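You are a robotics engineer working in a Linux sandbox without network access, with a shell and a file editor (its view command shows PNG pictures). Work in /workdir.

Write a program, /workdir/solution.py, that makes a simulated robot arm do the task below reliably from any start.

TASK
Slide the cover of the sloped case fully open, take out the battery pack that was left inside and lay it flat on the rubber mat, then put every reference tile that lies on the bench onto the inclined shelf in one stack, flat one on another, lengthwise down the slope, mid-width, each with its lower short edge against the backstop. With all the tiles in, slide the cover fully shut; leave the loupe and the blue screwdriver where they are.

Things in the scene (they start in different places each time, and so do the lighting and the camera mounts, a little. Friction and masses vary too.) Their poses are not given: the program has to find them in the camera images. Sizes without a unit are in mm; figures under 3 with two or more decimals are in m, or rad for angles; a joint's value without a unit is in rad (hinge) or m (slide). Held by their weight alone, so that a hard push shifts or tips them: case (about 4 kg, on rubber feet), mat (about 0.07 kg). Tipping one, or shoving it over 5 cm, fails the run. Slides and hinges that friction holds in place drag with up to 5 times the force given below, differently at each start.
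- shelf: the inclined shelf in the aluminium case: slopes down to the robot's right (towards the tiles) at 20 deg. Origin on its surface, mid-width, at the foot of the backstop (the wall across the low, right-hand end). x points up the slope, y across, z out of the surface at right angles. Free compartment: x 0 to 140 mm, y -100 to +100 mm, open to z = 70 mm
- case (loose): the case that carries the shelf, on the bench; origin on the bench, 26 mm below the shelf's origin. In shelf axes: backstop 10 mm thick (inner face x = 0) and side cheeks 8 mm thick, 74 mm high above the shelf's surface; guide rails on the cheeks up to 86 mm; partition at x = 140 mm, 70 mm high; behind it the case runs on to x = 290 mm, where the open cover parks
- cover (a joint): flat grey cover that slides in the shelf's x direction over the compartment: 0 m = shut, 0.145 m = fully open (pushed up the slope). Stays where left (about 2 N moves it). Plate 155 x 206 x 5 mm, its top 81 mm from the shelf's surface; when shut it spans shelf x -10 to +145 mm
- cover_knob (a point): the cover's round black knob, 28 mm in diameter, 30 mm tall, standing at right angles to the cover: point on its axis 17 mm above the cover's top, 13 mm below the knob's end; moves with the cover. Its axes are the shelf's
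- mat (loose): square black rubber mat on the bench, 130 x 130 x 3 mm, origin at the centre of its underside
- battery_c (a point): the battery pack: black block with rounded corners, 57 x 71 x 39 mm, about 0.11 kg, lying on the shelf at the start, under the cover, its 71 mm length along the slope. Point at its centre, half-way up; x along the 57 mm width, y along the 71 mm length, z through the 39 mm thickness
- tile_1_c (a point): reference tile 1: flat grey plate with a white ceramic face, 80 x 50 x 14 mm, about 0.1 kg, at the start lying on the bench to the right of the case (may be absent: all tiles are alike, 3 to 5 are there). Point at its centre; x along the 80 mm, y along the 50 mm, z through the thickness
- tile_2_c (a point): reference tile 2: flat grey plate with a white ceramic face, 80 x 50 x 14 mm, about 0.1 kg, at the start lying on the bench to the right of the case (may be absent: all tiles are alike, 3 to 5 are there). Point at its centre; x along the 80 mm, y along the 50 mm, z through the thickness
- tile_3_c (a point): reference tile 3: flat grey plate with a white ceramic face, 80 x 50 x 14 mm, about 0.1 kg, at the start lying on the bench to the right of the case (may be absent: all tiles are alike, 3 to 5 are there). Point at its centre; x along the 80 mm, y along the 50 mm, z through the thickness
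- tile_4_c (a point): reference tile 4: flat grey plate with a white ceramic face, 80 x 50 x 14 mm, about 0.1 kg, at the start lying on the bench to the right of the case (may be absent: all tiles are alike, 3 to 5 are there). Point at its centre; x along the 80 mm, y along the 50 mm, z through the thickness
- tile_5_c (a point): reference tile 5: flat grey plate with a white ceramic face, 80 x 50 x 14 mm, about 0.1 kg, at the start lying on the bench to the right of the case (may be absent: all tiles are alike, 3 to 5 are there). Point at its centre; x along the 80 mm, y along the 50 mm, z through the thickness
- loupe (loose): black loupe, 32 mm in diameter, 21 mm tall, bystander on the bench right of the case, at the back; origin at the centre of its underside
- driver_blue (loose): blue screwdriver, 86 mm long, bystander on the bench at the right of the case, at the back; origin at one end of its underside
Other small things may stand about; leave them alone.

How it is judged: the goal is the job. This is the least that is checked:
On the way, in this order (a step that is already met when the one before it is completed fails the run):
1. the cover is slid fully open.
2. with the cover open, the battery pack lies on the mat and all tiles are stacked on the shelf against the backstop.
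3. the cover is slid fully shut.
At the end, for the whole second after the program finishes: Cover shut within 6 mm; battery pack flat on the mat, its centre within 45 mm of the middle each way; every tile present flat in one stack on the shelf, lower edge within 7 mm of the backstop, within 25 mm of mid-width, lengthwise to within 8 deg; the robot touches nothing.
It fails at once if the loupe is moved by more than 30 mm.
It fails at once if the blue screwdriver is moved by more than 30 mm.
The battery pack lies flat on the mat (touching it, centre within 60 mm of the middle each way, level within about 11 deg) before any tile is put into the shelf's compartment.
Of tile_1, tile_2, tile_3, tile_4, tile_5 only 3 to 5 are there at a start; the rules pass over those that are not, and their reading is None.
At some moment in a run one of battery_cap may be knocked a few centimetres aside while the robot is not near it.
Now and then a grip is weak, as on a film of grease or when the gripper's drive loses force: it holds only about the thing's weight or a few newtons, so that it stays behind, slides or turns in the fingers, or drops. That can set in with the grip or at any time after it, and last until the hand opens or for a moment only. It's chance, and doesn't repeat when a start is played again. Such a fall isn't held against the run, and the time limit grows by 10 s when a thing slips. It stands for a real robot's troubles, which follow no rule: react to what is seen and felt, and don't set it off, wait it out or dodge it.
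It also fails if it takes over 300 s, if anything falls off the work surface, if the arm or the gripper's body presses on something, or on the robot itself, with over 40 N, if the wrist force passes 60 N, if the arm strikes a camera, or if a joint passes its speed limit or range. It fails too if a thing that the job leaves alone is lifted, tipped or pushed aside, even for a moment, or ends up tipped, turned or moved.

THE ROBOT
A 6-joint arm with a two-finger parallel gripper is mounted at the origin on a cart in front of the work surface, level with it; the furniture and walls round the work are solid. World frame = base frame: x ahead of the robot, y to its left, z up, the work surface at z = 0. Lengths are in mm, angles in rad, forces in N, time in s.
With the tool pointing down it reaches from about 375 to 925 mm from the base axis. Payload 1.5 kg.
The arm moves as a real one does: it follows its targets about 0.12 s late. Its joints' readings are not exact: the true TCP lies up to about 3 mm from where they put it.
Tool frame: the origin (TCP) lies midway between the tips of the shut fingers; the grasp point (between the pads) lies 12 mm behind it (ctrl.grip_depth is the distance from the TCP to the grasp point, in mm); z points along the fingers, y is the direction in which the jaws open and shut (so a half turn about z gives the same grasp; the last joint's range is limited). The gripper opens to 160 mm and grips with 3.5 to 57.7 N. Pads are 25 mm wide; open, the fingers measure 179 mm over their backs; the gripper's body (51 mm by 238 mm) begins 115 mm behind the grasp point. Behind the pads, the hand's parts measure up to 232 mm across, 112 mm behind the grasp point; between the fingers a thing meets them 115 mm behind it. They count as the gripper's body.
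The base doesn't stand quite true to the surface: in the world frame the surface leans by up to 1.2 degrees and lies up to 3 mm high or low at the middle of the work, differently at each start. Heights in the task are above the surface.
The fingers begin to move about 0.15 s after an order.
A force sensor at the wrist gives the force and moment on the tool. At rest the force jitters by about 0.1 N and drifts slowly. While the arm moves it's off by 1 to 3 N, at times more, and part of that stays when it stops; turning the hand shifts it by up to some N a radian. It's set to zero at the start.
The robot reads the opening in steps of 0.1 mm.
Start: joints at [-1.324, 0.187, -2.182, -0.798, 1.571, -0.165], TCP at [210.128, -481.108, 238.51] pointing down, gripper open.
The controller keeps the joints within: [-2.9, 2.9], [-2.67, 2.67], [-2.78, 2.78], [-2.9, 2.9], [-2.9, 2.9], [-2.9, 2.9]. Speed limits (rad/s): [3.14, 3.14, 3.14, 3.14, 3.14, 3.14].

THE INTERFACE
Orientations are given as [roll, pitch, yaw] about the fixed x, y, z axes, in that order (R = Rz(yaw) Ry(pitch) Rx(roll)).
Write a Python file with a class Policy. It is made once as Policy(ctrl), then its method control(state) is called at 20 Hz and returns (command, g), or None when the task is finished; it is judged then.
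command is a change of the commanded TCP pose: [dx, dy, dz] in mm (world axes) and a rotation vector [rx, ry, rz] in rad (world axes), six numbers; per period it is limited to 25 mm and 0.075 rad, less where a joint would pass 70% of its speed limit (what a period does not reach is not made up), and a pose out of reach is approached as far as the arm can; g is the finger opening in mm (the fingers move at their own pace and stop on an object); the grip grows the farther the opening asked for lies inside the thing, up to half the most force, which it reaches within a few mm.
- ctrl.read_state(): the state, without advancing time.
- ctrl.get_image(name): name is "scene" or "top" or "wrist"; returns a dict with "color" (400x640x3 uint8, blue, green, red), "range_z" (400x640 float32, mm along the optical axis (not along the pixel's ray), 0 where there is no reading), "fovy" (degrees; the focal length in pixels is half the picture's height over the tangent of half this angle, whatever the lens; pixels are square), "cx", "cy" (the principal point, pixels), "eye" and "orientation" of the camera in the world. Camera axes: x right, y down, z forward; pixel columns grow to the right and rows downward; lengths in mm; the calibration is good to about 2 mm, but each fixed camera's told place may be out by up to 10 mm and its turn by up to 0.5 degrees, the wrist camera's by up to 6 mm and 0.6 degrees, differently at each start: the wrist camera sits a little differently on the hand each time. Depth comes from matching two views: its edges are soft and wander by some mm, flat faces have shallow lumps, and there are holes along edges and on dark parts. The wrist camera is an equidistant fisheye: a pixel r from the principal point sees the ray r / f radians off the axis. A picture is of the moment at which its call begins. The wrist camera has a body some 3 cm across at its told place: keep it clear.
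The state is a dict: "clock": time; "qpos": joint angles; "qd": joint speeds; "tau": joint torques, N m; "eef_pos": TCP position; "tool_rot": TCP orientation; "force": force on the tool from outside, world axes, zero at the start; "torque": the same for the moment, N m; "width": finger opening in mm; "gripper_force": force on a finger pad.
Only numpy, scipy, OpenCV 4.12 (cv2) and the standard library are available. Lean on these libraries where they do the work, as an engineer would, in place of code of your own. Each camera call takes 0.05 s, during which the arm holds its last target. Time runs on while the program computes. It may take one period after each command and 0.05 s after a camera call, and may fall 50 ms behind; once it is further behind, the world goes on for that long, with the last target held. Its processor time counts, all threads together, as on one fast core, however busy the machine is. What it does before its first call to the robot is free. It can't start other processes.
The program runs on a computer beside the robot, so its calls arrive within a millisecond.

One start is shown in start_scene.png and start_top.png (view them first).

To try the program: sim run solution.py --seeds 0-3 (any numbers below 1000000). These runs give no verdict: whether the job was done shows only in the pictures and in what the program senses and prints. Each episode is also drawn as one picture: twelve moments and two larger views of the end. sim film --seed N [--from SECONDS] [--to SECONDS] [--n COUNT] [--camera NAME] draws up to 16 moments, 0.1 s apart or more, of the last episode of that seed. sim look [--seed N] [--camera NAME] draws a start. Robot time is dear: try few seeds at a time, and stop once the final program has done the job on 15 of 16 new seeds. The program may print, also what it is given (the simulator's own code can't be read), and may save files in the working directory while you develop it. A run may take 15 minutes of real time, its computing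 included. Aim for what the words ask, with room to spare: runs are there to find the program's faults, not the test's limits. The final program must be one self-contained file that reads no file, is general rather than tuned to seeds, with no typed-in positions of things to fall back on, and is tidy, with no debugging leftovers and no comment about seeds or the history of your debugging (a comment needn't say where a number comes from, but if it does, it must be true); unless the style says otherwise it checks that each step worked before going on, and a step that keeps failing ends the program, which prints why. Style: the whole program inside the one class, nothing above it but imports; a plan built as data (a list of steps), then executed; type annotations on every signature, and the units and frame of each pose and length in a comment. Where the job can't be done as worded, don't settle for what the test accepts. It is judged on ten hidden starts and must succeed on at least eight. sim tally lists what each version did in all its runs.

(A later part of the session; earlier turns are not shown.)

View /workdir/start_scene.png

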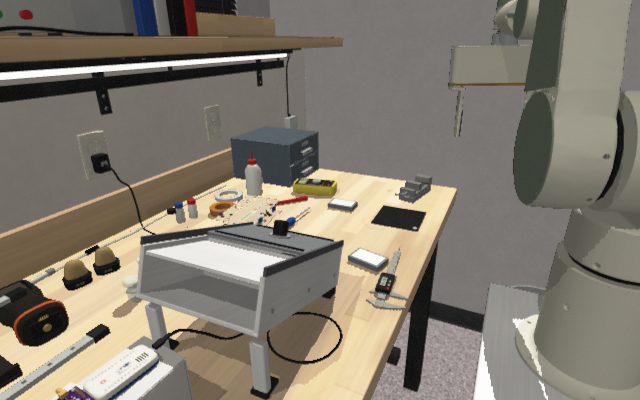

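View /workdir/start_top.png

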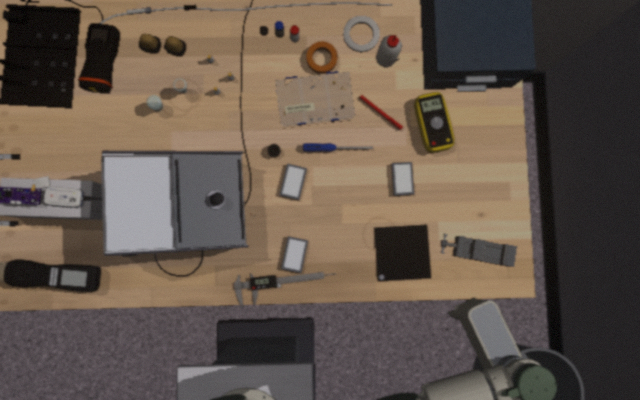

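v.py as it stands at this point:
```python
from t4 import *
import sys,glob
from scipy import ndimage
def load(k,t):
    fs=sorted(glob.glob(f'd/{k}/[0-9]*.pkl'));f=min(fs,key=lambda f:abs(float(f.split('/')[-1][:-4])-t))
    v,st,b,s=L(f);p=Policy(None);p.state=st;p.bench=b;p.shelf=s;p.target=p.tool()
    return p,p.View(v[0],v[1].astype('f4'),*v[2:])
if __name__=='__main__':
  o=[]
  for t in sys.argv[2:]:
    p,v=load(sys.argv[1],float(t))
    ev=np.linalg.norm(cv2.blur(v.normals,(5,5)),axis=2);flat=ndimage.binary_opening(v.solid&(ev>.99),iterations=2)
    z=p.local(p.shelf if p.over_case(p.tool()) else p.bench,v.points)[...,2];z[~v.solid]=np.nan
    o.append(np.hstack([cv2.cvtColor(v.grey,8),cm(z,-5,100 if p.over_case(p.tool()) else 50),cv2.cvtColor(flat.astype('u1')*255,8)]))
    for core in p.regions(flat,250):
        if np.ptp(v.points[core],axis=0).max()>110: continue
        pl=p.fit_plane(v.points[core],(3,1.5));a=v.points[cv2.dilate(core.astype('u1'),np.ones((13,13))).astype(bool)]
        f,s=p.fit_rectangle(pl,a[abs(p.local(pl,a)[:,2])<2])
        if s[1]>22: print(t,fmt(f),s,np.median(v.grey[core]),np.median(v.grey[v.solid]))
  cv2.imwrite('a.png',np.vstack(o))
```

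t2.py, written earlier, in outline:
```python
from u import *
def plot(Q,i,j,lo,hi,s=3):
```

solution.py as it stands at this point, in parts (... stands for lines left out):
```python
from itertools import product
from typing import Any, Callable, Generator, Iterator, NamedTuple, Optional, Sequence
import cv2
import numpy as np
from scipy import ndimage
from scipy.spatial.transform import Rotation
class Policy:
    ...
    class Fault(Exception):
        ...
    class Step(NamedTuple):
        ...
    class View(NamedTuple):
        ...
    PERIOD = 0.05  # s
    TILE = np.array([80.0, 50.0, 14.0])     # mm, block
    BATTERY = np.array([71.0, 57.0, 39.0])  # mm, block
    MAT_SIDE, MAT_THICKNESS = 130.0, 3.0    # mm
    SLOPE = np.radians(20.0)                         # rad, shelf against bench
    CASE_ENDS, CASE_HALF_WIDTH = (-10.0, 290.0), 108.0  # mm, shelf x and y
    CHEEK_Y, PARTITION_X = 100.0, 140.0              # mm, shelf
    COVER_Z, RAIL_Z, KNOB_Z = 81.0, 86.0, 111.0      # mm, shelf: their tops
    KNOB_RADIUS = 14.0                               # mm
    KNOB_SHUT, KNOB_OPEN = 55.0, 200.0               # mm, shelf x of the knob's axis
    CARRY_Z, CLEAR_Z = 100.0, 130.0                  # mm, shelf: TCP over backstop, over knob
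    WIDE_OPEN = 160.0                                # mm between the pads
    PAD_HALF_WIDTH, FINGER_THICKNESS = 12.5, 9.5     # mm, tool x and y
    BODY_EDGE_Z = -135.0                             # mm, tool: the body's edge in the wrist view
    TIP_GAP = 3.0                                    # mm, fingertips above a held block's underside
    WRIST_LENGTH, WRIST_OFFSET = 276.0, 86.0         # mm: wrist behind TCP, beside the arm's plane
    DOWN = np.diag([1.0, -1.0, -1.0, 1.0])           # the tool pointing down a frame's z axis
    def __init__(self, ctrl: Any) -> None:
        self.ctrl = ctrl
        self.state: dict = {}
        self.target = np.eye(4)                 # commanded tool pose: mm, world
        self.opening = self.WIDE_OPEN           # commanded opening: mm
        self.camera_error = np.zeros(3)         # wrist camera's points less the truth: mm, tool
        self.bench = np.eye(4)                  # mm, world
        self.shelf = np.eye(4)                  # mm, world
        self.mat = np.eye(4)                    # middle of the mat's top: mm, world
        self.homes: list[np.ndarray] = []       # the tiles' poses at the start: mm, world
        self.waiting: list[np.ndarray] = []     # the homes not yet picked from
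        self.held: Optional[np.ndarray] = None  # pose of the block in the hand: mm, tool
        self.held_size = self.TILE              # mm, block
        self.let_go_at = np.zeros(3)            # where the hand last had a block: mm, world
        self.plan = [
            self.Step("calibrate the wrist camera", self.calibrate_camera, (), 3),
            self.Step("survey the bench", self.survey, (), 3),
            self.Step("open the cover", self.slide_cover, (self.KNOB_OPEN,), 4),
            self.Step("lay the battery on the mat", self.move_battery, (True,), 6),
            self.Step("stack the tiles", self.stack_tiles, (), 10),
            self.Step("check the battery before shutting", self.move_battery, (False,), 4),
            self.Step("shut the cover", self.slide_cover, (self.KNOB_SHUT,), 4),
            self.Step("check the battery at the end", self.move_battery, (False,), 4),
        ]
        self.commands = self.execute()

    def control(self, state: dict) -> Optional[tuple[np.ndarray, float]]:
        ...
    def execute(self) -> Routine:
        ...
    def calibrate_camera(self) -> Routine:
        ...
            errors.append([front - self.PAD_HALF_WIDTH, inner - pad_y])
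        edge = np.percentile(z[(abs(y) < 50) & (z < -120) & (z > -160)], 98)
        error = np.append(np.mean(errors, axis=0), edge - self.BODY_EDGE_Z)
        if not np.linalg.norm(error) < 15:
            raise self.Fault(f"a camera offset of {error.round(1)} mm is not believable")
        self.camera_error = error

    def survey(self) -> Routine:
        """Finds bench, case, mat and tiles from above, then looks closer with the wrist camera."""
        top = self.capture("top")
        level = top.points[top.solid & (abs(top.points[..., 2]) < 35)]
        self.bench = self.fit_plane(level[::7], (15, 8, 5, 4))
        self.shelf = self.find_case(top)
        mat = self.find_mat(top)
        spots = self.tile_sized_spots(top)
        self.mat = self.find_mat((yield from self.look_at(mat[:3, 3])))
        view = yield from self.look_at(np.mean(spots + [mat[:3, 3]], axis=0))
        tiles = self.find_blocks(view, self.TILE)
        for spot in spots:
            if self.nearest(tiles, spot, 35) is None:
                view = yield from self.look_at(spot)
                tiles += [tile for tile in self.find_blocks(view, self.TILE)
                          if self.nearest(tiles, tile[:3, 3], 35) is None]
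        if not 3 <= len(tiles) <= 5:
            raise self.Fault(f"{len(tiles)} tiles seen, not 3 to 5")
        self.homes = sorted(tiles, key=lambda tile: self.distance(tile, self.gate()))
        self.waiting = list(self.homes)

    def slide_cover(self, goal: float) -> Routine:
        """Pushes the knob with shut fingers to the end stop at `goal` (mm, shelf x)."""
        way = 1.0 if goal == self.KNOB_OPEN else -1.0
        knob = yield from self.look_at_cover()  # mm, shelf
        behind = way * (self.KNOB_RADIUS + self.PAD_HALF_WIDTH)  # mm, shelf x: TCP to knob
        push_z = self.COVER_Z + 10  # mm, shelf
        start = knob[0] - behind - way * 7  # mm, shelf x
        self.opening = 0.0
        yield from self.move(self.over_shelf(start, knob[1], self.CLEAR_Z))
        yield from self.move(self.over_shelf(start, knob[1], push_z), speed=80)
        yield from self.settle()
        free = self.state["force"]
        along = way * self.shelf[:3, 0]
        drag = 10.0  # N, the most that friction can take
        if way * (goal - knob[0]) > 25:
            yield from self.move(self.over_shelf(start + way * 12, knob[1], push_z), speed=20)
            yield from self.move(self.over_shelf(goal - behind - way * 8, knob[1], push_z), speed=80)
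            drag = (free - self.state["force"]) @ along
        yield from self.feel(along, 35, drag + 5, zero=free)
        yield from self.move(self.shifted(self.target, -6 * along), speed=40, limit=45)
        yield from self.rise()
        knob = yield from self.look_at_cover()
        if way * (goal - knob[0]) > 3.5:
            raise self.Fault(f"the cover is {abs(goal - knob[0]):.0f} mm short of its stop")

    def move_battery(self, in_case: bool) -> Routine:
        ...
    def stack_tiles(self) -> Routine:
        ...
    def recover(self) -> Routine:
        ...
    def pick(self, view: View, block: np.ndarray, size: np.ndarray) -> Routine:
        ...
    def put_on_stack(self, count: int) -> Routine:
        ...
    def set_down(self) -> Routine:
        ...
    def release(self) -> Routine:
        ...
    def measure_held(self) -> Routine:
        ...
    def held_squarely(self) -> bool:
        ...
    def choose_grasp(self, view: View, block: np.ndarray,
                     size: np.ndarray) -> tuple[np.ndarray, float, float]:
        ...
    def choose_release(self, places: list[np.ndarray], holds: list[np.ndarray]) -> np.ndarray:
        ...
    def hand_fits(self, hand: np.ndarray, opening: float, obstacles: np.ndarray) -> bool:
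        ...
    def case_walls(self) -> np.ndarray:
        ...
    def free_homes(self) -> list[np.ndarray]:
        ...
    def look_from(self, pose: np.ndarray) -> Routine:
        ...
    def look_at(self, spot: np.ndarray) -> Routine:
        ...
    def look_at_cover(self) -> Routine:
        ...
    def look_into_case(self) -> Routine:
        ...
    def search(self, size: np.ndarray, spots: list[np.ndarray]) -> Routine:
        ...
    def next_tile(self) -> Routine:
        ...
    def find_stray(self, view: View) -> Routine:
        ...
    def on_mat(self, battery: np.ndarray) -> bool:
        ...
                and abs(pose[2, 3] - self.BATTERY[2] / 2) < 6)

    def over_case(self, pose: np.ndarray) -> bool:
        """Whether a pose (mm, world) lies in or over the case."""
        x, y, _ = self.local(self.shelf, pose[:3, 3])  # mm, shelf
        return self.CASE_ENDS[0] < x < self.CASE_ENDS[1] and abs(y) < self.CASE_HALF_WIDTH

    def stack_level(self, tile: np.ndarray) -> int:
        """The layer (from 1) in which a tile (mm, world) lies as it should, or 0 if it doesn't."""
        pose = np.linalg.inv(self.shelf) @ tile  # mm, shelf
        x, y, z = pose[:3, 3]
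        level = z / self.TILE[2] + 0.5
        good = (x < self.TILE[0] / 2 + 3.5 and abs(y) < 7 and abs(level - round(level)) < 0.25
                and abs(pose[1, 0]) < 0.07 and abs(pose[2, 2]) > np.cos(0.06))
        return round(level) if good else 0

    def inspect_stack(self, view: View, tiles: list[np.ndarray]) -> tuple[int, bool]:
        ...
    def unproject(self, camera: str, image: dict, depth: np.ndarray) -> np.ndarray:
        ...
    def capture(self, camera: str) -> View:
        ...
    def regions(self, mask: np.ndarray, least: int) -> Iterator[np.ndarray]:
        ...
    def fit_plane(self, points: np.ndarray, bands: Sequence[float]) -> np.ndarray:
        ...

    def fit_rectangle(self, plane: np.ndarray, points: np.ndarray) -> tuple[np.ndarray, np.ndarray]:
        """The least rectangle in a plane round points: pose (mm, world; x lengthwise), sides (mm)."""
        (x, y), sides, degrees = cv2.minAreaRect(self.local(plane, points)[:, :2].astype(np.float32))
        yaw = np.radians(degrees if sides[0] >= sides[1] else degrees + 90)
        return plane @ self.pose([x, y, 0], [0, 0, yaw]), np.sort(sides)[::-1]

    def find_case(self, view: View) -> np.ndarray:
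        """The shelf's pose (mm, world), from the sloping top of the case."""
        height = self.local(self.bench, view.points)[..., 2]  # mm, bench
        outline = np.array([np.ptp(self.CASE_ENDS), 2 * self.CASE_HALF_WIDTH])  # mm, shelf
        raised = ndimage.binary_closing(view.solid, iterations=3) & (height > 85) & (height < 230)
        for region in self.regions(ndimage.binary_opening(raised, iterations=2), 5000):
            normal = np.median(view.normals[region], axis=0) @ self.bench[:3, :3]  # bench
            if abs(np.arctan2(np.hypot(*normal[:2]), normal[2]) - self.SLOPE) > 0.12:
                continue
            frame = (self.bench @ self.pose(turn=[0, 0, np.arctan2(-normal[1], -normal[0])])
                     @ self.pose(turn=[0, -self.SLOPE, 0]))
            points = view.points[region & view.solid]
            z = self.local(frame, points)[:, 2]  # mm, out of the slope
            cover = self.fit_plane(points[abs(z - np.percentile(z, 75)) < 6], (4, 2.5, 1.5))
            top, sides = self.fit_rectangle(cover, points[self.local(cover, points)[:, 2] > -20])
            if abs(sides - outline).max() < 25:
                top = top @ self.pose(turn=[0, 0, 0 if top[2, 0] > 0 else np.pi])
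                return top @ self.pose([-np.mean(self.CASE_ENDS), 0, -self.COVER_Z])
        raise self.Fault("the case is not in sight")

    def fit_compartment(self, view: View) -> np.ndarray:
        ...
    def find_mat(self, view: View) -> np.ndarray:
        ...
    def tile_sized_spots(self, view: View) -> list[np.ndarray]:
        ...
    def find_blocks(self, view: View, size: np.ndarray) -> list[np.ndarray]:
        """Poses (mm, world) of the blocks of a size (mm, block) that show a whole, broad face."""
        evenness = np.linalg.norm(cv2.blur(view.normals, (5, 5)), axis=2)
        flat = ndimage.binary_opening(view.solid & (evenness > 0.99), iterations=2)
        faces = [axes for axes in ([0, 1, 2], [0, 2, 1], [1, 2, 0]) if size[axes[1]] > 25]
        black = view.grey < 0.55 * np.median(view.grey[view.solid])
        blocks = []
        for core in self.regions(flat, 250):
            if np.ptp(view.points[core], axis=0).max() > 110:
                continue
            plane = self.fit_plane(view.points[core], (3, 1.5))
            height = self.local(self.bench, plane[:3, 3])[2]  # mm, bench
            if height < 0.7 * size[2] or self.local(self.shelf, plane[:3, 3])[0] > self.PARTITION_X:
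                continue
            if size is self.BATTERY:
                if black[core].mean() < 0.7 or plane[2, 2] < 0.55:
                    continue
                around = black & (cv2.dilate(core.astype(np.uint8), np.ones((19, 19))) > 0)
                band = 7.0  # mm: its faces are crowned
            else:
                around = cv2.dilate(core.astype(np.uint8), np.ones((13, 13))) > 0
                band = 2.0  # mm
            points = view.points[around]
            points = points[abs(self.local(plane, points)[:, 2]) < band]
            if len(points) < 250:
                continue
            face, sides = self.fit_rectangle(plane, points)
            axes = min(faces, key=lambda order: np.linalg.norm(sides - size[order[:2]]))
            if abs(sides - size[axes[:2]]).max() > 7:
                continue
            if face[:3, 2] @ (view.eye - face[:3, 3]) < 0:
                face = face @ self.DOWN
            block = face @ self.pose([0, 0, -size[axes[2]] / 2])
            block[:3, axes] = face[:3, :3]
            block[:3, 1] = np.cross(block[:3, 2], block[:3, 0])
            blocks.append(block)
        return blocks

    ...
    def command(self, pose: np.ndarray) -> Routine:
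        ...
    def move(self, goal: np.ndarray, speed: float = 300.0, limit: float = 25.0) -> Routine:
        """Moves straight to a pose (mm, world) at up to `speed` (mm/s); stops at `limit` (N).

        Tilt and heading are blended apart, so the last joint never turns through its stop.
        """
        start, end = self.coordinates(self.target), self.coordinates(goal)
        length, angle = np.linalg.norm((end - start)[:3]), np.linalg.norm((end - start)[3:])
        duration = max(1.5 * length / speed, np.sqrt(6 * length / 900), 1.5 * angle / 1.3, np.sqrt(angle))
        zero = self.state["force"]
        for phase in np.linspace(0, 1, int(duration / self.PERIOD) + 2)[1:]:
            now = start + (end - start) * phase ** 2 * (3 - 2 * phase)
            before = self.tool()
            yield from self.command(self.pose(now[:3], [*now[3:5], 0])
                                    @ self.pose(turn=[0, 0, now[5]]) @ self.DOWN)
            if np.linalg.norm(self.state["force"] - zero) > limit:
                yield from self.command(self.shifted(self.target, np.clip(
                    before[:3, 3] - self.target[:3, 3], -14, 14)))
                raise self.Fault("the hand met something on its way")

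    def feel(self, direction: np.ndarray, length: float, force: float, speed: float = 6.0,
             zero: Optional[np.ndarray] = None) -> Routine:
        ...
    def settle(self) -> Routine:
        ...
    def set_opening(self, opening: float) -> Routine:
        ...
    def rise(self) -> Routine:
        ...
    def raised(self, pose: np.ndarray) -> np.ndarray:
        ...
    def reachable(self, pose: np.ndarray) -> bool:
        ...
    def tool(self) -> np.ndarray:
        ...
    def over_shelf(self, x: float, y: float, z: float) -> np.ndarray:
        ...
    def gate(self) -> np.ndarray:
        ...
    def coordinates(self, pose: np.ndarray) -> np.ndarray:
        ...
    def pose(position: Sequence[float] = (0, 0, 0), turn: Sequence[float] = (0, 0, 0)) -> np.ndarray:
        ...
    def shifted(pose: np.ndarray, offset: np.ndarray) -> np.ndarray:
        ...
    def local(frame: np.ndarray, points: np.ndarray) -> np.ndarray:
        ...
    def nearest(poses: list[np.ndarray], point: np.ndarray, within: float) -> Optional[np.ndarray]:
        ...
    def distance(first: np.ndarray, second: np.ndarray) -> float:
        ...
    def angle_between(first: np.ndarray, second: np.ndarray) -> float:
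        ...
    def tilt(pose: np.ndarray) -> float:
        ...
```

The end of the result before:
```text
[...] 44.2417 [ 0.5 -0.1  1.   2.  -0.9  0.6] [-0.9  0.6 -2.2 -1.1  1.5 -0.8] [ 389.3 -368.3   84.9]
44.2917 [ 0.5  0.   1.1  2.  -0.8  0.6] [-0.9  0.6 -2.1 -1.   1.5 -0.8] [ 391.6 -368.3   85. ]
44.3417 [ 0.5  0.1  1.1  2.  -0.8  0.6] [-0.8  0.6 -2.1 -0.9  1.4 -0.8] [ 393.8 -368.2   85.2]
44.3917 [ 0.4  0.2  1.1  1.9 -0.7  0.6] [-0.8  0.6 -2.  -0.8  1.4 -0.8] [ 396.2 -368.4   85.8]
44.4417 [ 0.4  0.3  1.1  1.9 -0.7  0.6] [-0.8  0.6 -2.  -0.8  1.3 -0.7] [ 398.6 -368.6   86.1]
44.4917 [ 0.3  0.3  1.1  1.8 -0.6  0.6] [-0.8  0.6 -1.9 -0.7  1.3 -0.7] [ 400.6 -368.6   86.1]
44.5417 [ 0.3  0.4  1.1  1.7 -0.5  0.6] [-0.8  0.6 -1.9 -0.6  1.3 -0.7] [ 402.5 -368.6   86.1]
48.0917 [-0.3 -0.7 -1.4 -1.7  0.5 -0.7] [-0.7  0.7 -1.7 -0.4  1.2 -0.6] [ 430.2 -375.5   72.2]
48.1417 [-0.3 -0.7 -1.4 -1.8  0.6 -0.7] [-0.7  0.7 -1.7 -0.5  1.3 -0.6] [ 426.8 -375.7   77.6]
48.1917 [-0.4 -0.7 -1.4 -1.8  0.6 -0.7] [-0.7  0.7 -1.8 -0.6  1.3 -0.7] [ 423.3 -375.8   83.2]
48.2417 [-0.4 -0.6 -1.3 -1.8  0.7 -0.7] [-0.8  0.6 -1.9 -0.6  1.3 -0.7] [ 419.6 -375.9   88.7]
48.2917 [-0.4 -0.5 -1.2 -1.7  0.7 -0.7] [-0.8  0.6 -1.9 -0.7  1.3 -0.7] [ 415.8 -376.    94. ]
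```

```bash
cd /workdir; python3 - <<'E'
s=open('solution.py').read()
def r(a,b):
    global s
    assert s.count(a)==1,a
    s=s.replace(a,b)
r('''        self.homes: list''','''        self.fixtures = np.empty((0, 3))        # points on the tall things to leave alone: mm, world
        self.homes: list''')
r('''        view = yield from self.look_at(np.mean(spots''','''        tall = top.points[top.solid & (abs(self.local(self.bench, top.points)[..., 2] - 60) < 38)]
        self.fixtures = tall + self.mat[:3, 3] - mat[:3, 3]
        view = yield from self.look_at(np.mean(spots''')
r('''            if height < 0.7 * size[2] or self.local(self.shelf, plane[:3, 3])[0] > self.PARTITION_X:
''','''            if height < 0.7 * size[2] or self.on_fixture(plane):
''')
r('''    def stack_level(''','''    def on_fixture(self, pose: np.ndarray) -> bool:
        """Whether a pose (mm, world) lies on something tall that stood on the bench from the start."""
        close = np.linalg.norm(self.fixtures - pose[:3, 3], axis=1) < 12
        return close.sum() > 15 and not self.over_case(pose)

    def stack_level(''')
r('''        length, angle = np.linalg.norm((end - start)[:3]), np.linalg.norm((end - start)[3:])
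''','''        length = np.linalg.norm((end - start)[:3])  # mm
        angle = abs((end - start)[3:] * [2, 2, 1]).max()  # rad: a tilt turns some joints twice as far
''')
r('''-6 * along), speed=40, limit=45)
''','''-12 * along), speed=60, limit=45)
        yield from self.settle()
''')
open('solution.py','w').write(s)
E
cat solution.py hook.py > dev.py && sim run dev.py --seeds 6
```

```text
seed 6: ran (20.28 s, 0.28 s of it while the program computed)
  peaks (forces smoothed over 0.04 s; joint_speed as a share of its limit): {'wrist_N': 1.42, 'joint_speed': 0.26}
  printed:
    0.0 s: calibrate the wrist camera: done
    key 432417 cam [-0.4  2.3 -5.5]
    10.5 s: survey the bench: try 1: 0 tiles seen, not 3 to 5
    18.3 s: survey the bench: try 2: 0 tiles seen, not 3 to 5
    18.8 s: survey the bench: try 3: the mat is not in sight
    Stopping: could not survey the bench in 3 tries.
seed 6 drawn, picture: /workdir/pics/film_12_6.png
1 run
```

```bash
cd /workdir; cat > ed.py <<'E'
s=open('solution.py').read()
def r(a,b):
    global s
    assert s.count(a)==1,(s.count(a),a)
    s=s.replace(a,b); open('solution.py','w').write(s)
def between(a,b,c):
    global s
    i=s.index(a);j=s.index(b,i); s=s[:i]+c+s[j:]; open('solution.py','w').write(s)
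E
python3 - <<'E'
from ed import *
between('    def survey(self)','        tiles = self.find_blocks(view, self.TILE)\n        for spot','''    def survey_from_above(self) -> Routine:
        """Finds the bench, the case, the mat and likely tiles roughly, with the top camera."""
        yield from self.settle()
        view = self.capture("top")
        self.bench = self.find_bench(view)
        self.shelf = self.find_case(view)
        self.mat = self.find_mat(view)
        self.spots = self.tile_sized_spots(view)
        height = self.local(self.bench, view.points)[..., 2]  # mm, bench
        self.fixtures = view.points[view.solid & (height > 22) & (height < 250)]

    def survey_closely(self) -> Routine:
        """Takes out the top camera's offset and tells the tiles from their look-alikes."""
        view = yield from self.look_at(self.mat[:3, 3])
        self.bench = self.find_bench(view)
        mat = self.find_mat(view)
        offset = mat[:3, 3] - self.mat[:3, 3]  # mm, world
        self.mat, self.shelf, self.fixtures = mat, self.shifted(self.shelf, offset), self.fixtures + offset
        self.spots = [spot + offset for spot in self.spots]
        view = yield from self.look_at(np.mean(self.spots + [mat[:3, 3]], axis=0))
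''')
r("for spot in spots:\n            if self.nearest","for spot in self.spots:\n            if self.nearest")
r('''            self.Step("survey the bench", self.survey, (), 3),
''','''            self.Step("survey the bench from above", self.survey_from_above, (), 3),
            self.Step("survey the bench closely", self.survey_closely, (), 3),
''')
r('''        self.homes: list''','''        self.spots: list[np.ndarray] = []       # where the top camera suspects tiles: mm, world
        self.homes: list''')
r('''    def find_case(''','''    def find_bench(self, view: View) -> np.ndarray:
        """The bench's frame (mm, world)."""
        level = view.solid & (abs(view.points[..., 2]) < 35) & (view.points[..., 0] > 300)
        return self.fit_plane(view.points[level][::7], (15, 8, 5, 3, 2))

    def find_case(''')
E
cat solution.py hook.py > dev.py && sim run dev.py --seeds 6
```

```text
seed 6: ran (131.17 s, 1.62 s of it while the program computed)
  peaks (forces smoothed over 0.04 s; joint_speed as a share of its limit): {'wrist_N': 12.22, 'joint_speed': 0.44}
  printed:
    0.0 s: calibrate the wrist camera: done
    key 432417 cam [-0.4  2.3 -5.5]
    0.3 s: survey the bench from above: done
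    3.5 s: survey the bench closely: done
      [5.7] knob [72.  -0.3] shelf d [ 1.5 -0.7  1.8] [ 0.8 -0.2  0.3]
      [13.1] feel True 35 went 10.7 F 8.9/8.5 [175.5  -0.   91.1]
      [15.4] knob [199.9  -0.1] shelf d [ 0.8 -0.2  0.1] [-0.   0.   0.1]
    15.4 s: open the cover: done
      [16.7] comp [0.5 0.5 0. ] [-0.  0.  0.]
      [16.7] bat [-105.5 -418.8   51.8] [  1.7 -20.5 -92.7]
      [16.7] grasp [534.3  43.5  59.1] [  2.7 -20.9  85.9] | [ -0.    0.  -12.8] [180.   17.2   0. ] 57.0 75.0
      [23.2] held True [ -8.3  -0.8 -11. ] [-179.4   17.     0.5] was [ -4.    0.  -12.5] 28.8
      [28.6] feel True 14 went 8.2 F 9.2/2.5 [-373.9  102.7  116.7]
      [30.6] bat [-3.1  0.2 18.9] [-1.   0.8  0.4]
    30.6 s: lay the battery on the mat: done
      [33.1] comp [0.  0.2 0. ] [0. 0. 0.]
      [33.1] stack 0 True []
      [35.4] grasp [ 578.7 -136.1    8.3] [ -0.4  -1.  174.4] | [ 0. -0. -4.] [180.   0. 180.] 50.0 68.0
      [41.8] held True [ 1.1 -0.5 -4.3] [179.9  -0.  179.7] was [ 0.3  0.  -4.1] 28.8
      [43.1] held True [ 0.8 -0.5 -4.3] [179.9   0.  179.6] was [ 1.1 -0.5 -4.3] 28.8
      [45.7] feel True 9 went 3.5 F 7.4/2.5 [45.  -1.4  3. ]
      [47.3] feel True 11.0 went 5.5 F 4.0/2.5 [39.9 -0.7  3.4]
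      [49.5] comp [-0.  -0.1  0.1] [-0.  0. -0.]
      [49.5] stack 1 True ['[39.7  0.1  7.2] [-0.2 -0.  -0.1]']
      [51.8] grasp [ 405.6 -115.2   11.5] [0.4 0.9 0.2] | [-0.  0. -4.] [180.   0.   0.] 50.0 68.0
      [58.1] held True [ 1.  -0.7 -4.3] [-179.9   -0.     1.5] was [ 1.2  0.  -4.1] 28.9
      [59.4] held True [ 1.  -0.6 -4.3] [-179.9   -0.    -0.1] was [ 1.  -0.7 -4.3] 28.9
      [61.9] feel True 9 went 3.7 F 7.2/2.5 [44.8 -1.4 16.9]
      [63.6] feel True 11.0 went 6.0 F 3.8/2.5 [39.3 -0.8 17.4]
      [65.8] comp [ 0. -0. -0.] [ 0. -0.  0.]
      [65.8] stack 2 True ['[39.6 -0.1 21.1] [-0.3  0.1  0.3]']
      [68.1] grasp [ 582.6 -250.9    7.7] [ 0.7  0.8 13.1] | [-0.  0. -4.] [180.   0.   0.] 50.0 68.0
      [73.7] held True [ 0.2 -1.  -4.3] [-180.    -0.     0.2] was [ 0.2  0.  -4. ] 28.8
      [75.0] held True [ 0.3 -0.7 -4.3] [-180.    -0.     0.3] was [ 0.2 -1.  -4.3] 28.8
      [77.4] feel True 9 went 3.7 F 5.8/2.5 [45.5 -1.4 30.9]
      [79.0] feel True 11.0 went 5.9 F 4.5/2.5 [40.2 -0.9 31.5]
      [81.2] comp [ 0.  -0.1 -0. ] [-0.  0.  0.]
      [81.2] stack 3 True ['[39.3 -0.3 35.1] [-0.2  0.  -1.2]']
      [83.5] grasp [ 407.2 -259.5   10.8] [ 0.7  0.8 10.3] | [-0.  0. -4.] [180.   0.   0.] 50.0 68.0
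      [89.1] held True [ 0.2 -0.7 -4.2] [180.   -0.    0.5] was [ 0.3  0.  -4. ] 28.8
      [90.1] WEAK 9.781162440776825 49.946 [538.   9. 134.]
      [90.2] firm 28.849934935569763 49.72 [538.  15. 136.]
      [90.5] held True [-0.9 -0.8 -1.7] [-179.8   -0.2    0.1] was [ 0.2 -0.7 -4.2] 28.8
      [92.7] feel True 9 went 3.8 F 4.6/2.5 [46.8 -1.4 47.4]
      [94.2] feel True 11.0 went 5.6 F 3.3/2.5 [41.6 -0.9 48.1]
      [96.3] comp [ 0.   0.  -0.1] [-0. -0. -0.]
      [96.3] stack 4 True ['[39.5 -0.8 49.1] [ 0.  -0.  -0.3]']
      [98.8] grasp [ 564.1 -378.9    7.3] [ -0.2  -1.  178.3] | [ 0.  0. -4.] [180.   0. 180.] 50.0 68.0
      [104.6] held True [ 1.1 -0.5 -4.3] [179.8  -0.1 179.9] was [ 0.5  0.  -4. ] 28.8
      [106.0] held True [ 1.5 -0.6 -4.3] [179.8  -0.1 179.6] was [ 1.1 -0.5 -4.3] 28.8
      [108.2] feel True 9 went 3.7 F 4.9/2.5 [44.3 -1.2 58.8]
      [109.7] feel True 11.0 went 5.7 F 3.3/2.5 [39.1 -0.7 59.5]
      [111.7] comp [-0.1 -0.1  0. ] [ 0. -0.  0.]
      [111.7] stack 5 True ['[39.5 -0.4 63.1] [-0.1 -0.  -0.1]']
    111.7 s: stack the tiles: done
      [114.3] bat [-3.   0.1 18.8] [   0.9   -0.8 -178.5]
    114.3 s: check the battery before shutting: done
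      [117.1] knob [200.9  -0.8] shelf d [-1.1 -0.5 -0.2] [ 0. -0.  0.]
      [124.5] feel True 35 went 8.6 F 8.2/7.5 [81.6 -0.3 90.6]
      [126.8] knob [58.5 -0.6] shelf d [ 0.7  0.8 -0. ] [-0.  -0.  -0.2]
    126.8 s: shut the cover: done
      [129.6] bat [-3.5  0.2 18.9] [-0.9  0.8  0.3]
    129.6 s: check the battery at the end: done
seed 6 drawn, picture: /workdir/pics/film_13_6.png
1 run
```

View /workdir/pics/film_13_6.png

```bash
cd /workdir; python3 -c "
from v import *
from t2 import plot
p,v=load(432417,111.7);sh=p.shelf
log=L('d/432417/log.pkl')
for i,(st,T,o,h) in enumerate(log):
  t=st['clock']
  if (8.5<t<13.5 or 119.5<t<125) and i%4==0: print(round(t,2),st['force']@sh[:3,:3],p.local(sh,st['eef_pos']),p.local(sh,T[:3,3]))
  if 89.9<t<90.4: print(t,st['gripper_force'],st['width'],st['force'])
o=[]
for t in (5.7,15.4,126.8):
  p,v=load(432417,t);S=p.local(sh,v.points[v.solid]);o.append(plot(S[abs(S[:,1])<60],0,2,(-30,55),(310,120),4))
cv2.imwrite('b.png',np.vstack(o))
"
```

View /workdir/b.png

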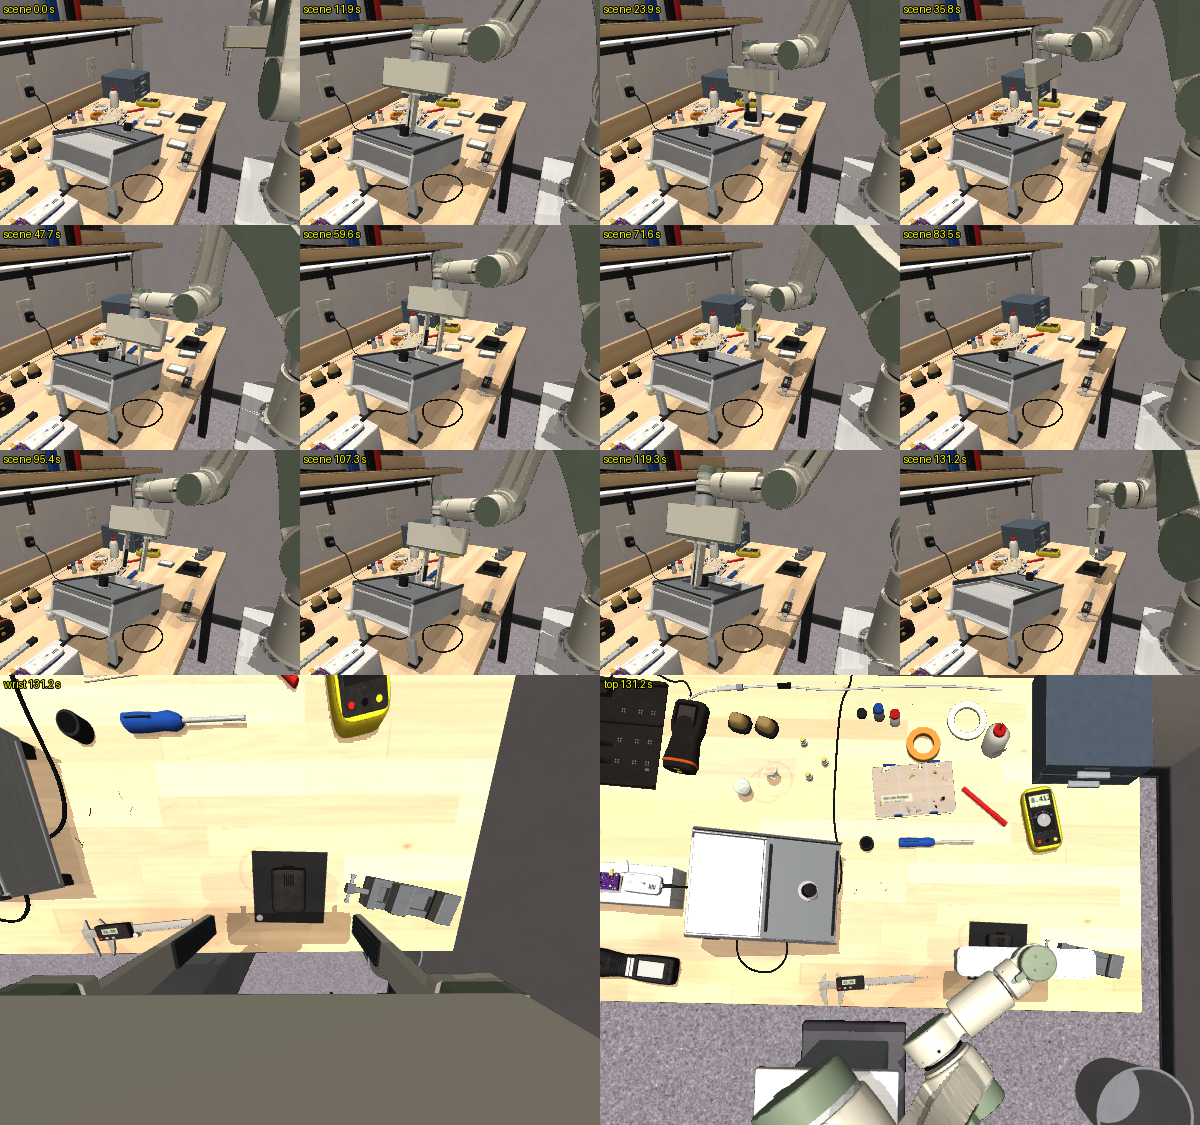

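```text
8.53 [-3.9 -0.5 -1.1] [46.9 -0.6 90.8] [49.  -0.7 90.9]
8.73 [-4. -1. -1.] [48.9 -0.5 90.8] [50.7 -0.7 90.9]
8.93 [-4.5 -1.  -1. ] [51.4 -0.5 90.8] [56.9 -0.7 90.9]
9.13 [-4.8 -1.2 -1.1] [58.8 -0.6 90.8] [67.1 -0.7 90.9]
9.33 [-4.9 -2.  -1.6] [69.7 -0.6 90.9] [80.1 -0.8 90.9]
9.53 [-4.2 -1.1  0. ] [83.2 -0.6 90.9] [94.9 -0.8 90.9]
9.73 [-4.6 -2.1 -0.3] [98.3 -0.5 90.9] [110.5  -0.8  90.9]
9.93 [-4.3 -2.5  0.4] [113.8  -0.6  90.9] [125.9  -0.8  90.9]
10.13 [-4.3 -3.2  0.8] [128.9  -0.6  90.9] [139.9  -0.8  90.9]
10.33 [-4.6 -3.2  0.2] [142.6  -0.6  90.9] [151.6  -0.8  90.9]
10.53 [-4.  -3.9 -0.2] [153.7  -0.6  90.9] [160.   -0.8  90.9]
10.73 [-4.3 -3.5 -0. ] [161.3  -0.6  90.9] [163.9  -0.8  90.9]
10.93 [-4.4 -3.5  0.2] [164.4  -0.6  90.9] [165.   -0.8  90.9]
11.13 [-4.4 -3.5  0.5] [165.4  -0.6  90.9] [166.2  -0.8  90.9]
11.33 [-4.3 -3.8  0.2] [166.6  -0.6  90.9] [167.4  -0.8  90.9]
11.53 [-4.3 -4.   0.3] [167.8  -0.6  90.9] [168.6  -0.8  90.9]
11.73 [-4.1 -4.   0.1] [169.   -0.6  90.9] [169.8  -0.8  90.9]
11.93 [-4.4 -3.9  0.3] [170.2  -0.6  90.9] [171.   -0.8  90.9]
12.13 [-4.3 -3.9  0.2] [171.4  -0.6  90.9] [172.2  -0.9  90.9]
12.33 [-4.3 -3.9  0.2] [172.6  -0.6  90.9] [173.4  -0.9  90.9]
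12.53 [-4.3 -4.   0.6] [173.8  -0.6  90.9] [174.6  -0.9  90.9]
12.73 [-6.3 -4.3  0.3] [174.1  -0.6  90.9] [175.8  -0.9  90.9]
12.93 [-7.9 -4.5  0.4] [174.1  -0.6  90.9] [177.   -0.9  90.9]
13.13 [-9.7 -4.7  0.3] [174.1  -0.6  91. ] [176.   -0.9  90.9]
13.33 [-5.5 -4.5 -2.5] [174.1  -0.6  91.1] [165.7  -0.8  90.9]
89.95 28.84656697511673 49.833 [-1.4 -0.8 -1.7]
90.0 28.846586644649506 49.833 [-0.6 -0.5 -2. ]
90.05 16.681782603263855 49.833 [-0.6 -0.7 -1.8]
90.1 9.781162440776825 49.946 [-0.6 -0.1 -1. ]
90.15 28.849934935569763 49.72 [-0.8  0.  -1.4]
90.2 28.84995013475418 49.72 [-1.   0.3 -1. ]
90.25 28.84997248649597 49.72 [-1.4  0.6 -1.5]
90.3 28.84983479976654 49.72 [-0.8 -0.  -1. ]
90.35 28.850033283233643 49.72 [-0.7 -0.8 -1.7]
119.56 [-1.   0.9  0.2] [232.4  -1.2  90.9] [228.9  -1.5  91.1]
119.76 [-0.5  1.1  0.2] [228.4  -1.2  91.2] [225.1  -1.3  91. ]
119.96 [1.4 1.8 1. ] [225.3  -1.2  91.2] [222.1  -1.2  90.9]
120.16 [1.1 2.  1.9] [222.4  -1.2  91.2] [221.1  -1.1  90.9]
120.36 [1.4 1.9 2.4] [221.   -1.2  91.1] [217.5  -1.1  90.9]
120.56 [1.8 0.9 2.5] [216.3  -1.2  91. ] [209.9  -1.1  90.9]
120.76 [1.6 1.  2.6] [207.7  -1.1  90.9] [198.9  -1.1  90.9]
120.96 [1.5 0.7 2.6] [196.2  -1.   90.9] [185.6  -1.2  90.9]
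121.16 [1.6 1.1 2.1] [182.4  -1.   90.8] [170.6  -1.2  90.9]
121.36 [1.7 1.  3.2] [167.1  -0.9  90.7] [154.8  -1.2  90.9]
121.56 [1.4 1.5 2.4] [151.3  -0.8  90.6] [139.   -1.2  90.9]
121.76 [1.8 1.9 2.3] [135.6  -0.8  90.5] [124.   -1.2  90.9]
121.96 [1.6 2.4 1.5] [120.8  -0.7  90.5] [110.6  -1.3  90.9]
122.16 [1.3 2.3 2. ] [107.9  -0.7  90.4] [99.7 -1.3 90.9]
122.36 [1.2 2.3 2.1] [97.7 -0.6 90.4] [92.  -1.3 90.8]
122.56 [1.4 3.  1.2] [90.8 -0.6 90.4] [88.5 -1.3 90.8]
122.76 [1.5 3.5 1.2] [88.2 -0.6 90.4] [87.4 -1.3 90.8]
122.96 [1.3 4.  1. ] [87.2 -0.6 90.4] [86.2 -1.3 90.8]
123.16 [1.2 4.  0.4] [85.9 -0.6 90.4] [85.  -1.3 90.8]
123.36 [1.2 3.9 0.5] [84.7 -0.6 90.4] [83.8 -1.3 90.8]
123.56 [ 1.2  4.1 -0.1] [83.4 -0.6 90.4] [82.6 -1.3 90.8]
123.76 [ 1.2  4.1 -0.2] [82.2 -0.7 90.5] [81.4 -1.3 90.8]
123.96 [ 1.2  4.4 -0.6] [81.1 -0.7 90.5] [80.2 -1.3 90.8]
124.16 [2.9 5.6 0.2] [80.4 -0.7 90.5] [79.  -1.3 90.8]
124.36 [5.5 7.7 2.4] [80.4 -0.8 90.5] [77.8 -1.3 90.8]
124.56 [7.2 9.3 4. ] [80.4 -0.8 90.5] [81.4 -1.3 90.8]
124.76 [-2.2  1.  -0.3] [81.1 -1.3 90.8] [90.3 -1.3 90.8]
124.96 [-0.8  0.4  0.1] [89.  -2.4 91.8] [90.3 -1.3 90.8]
```

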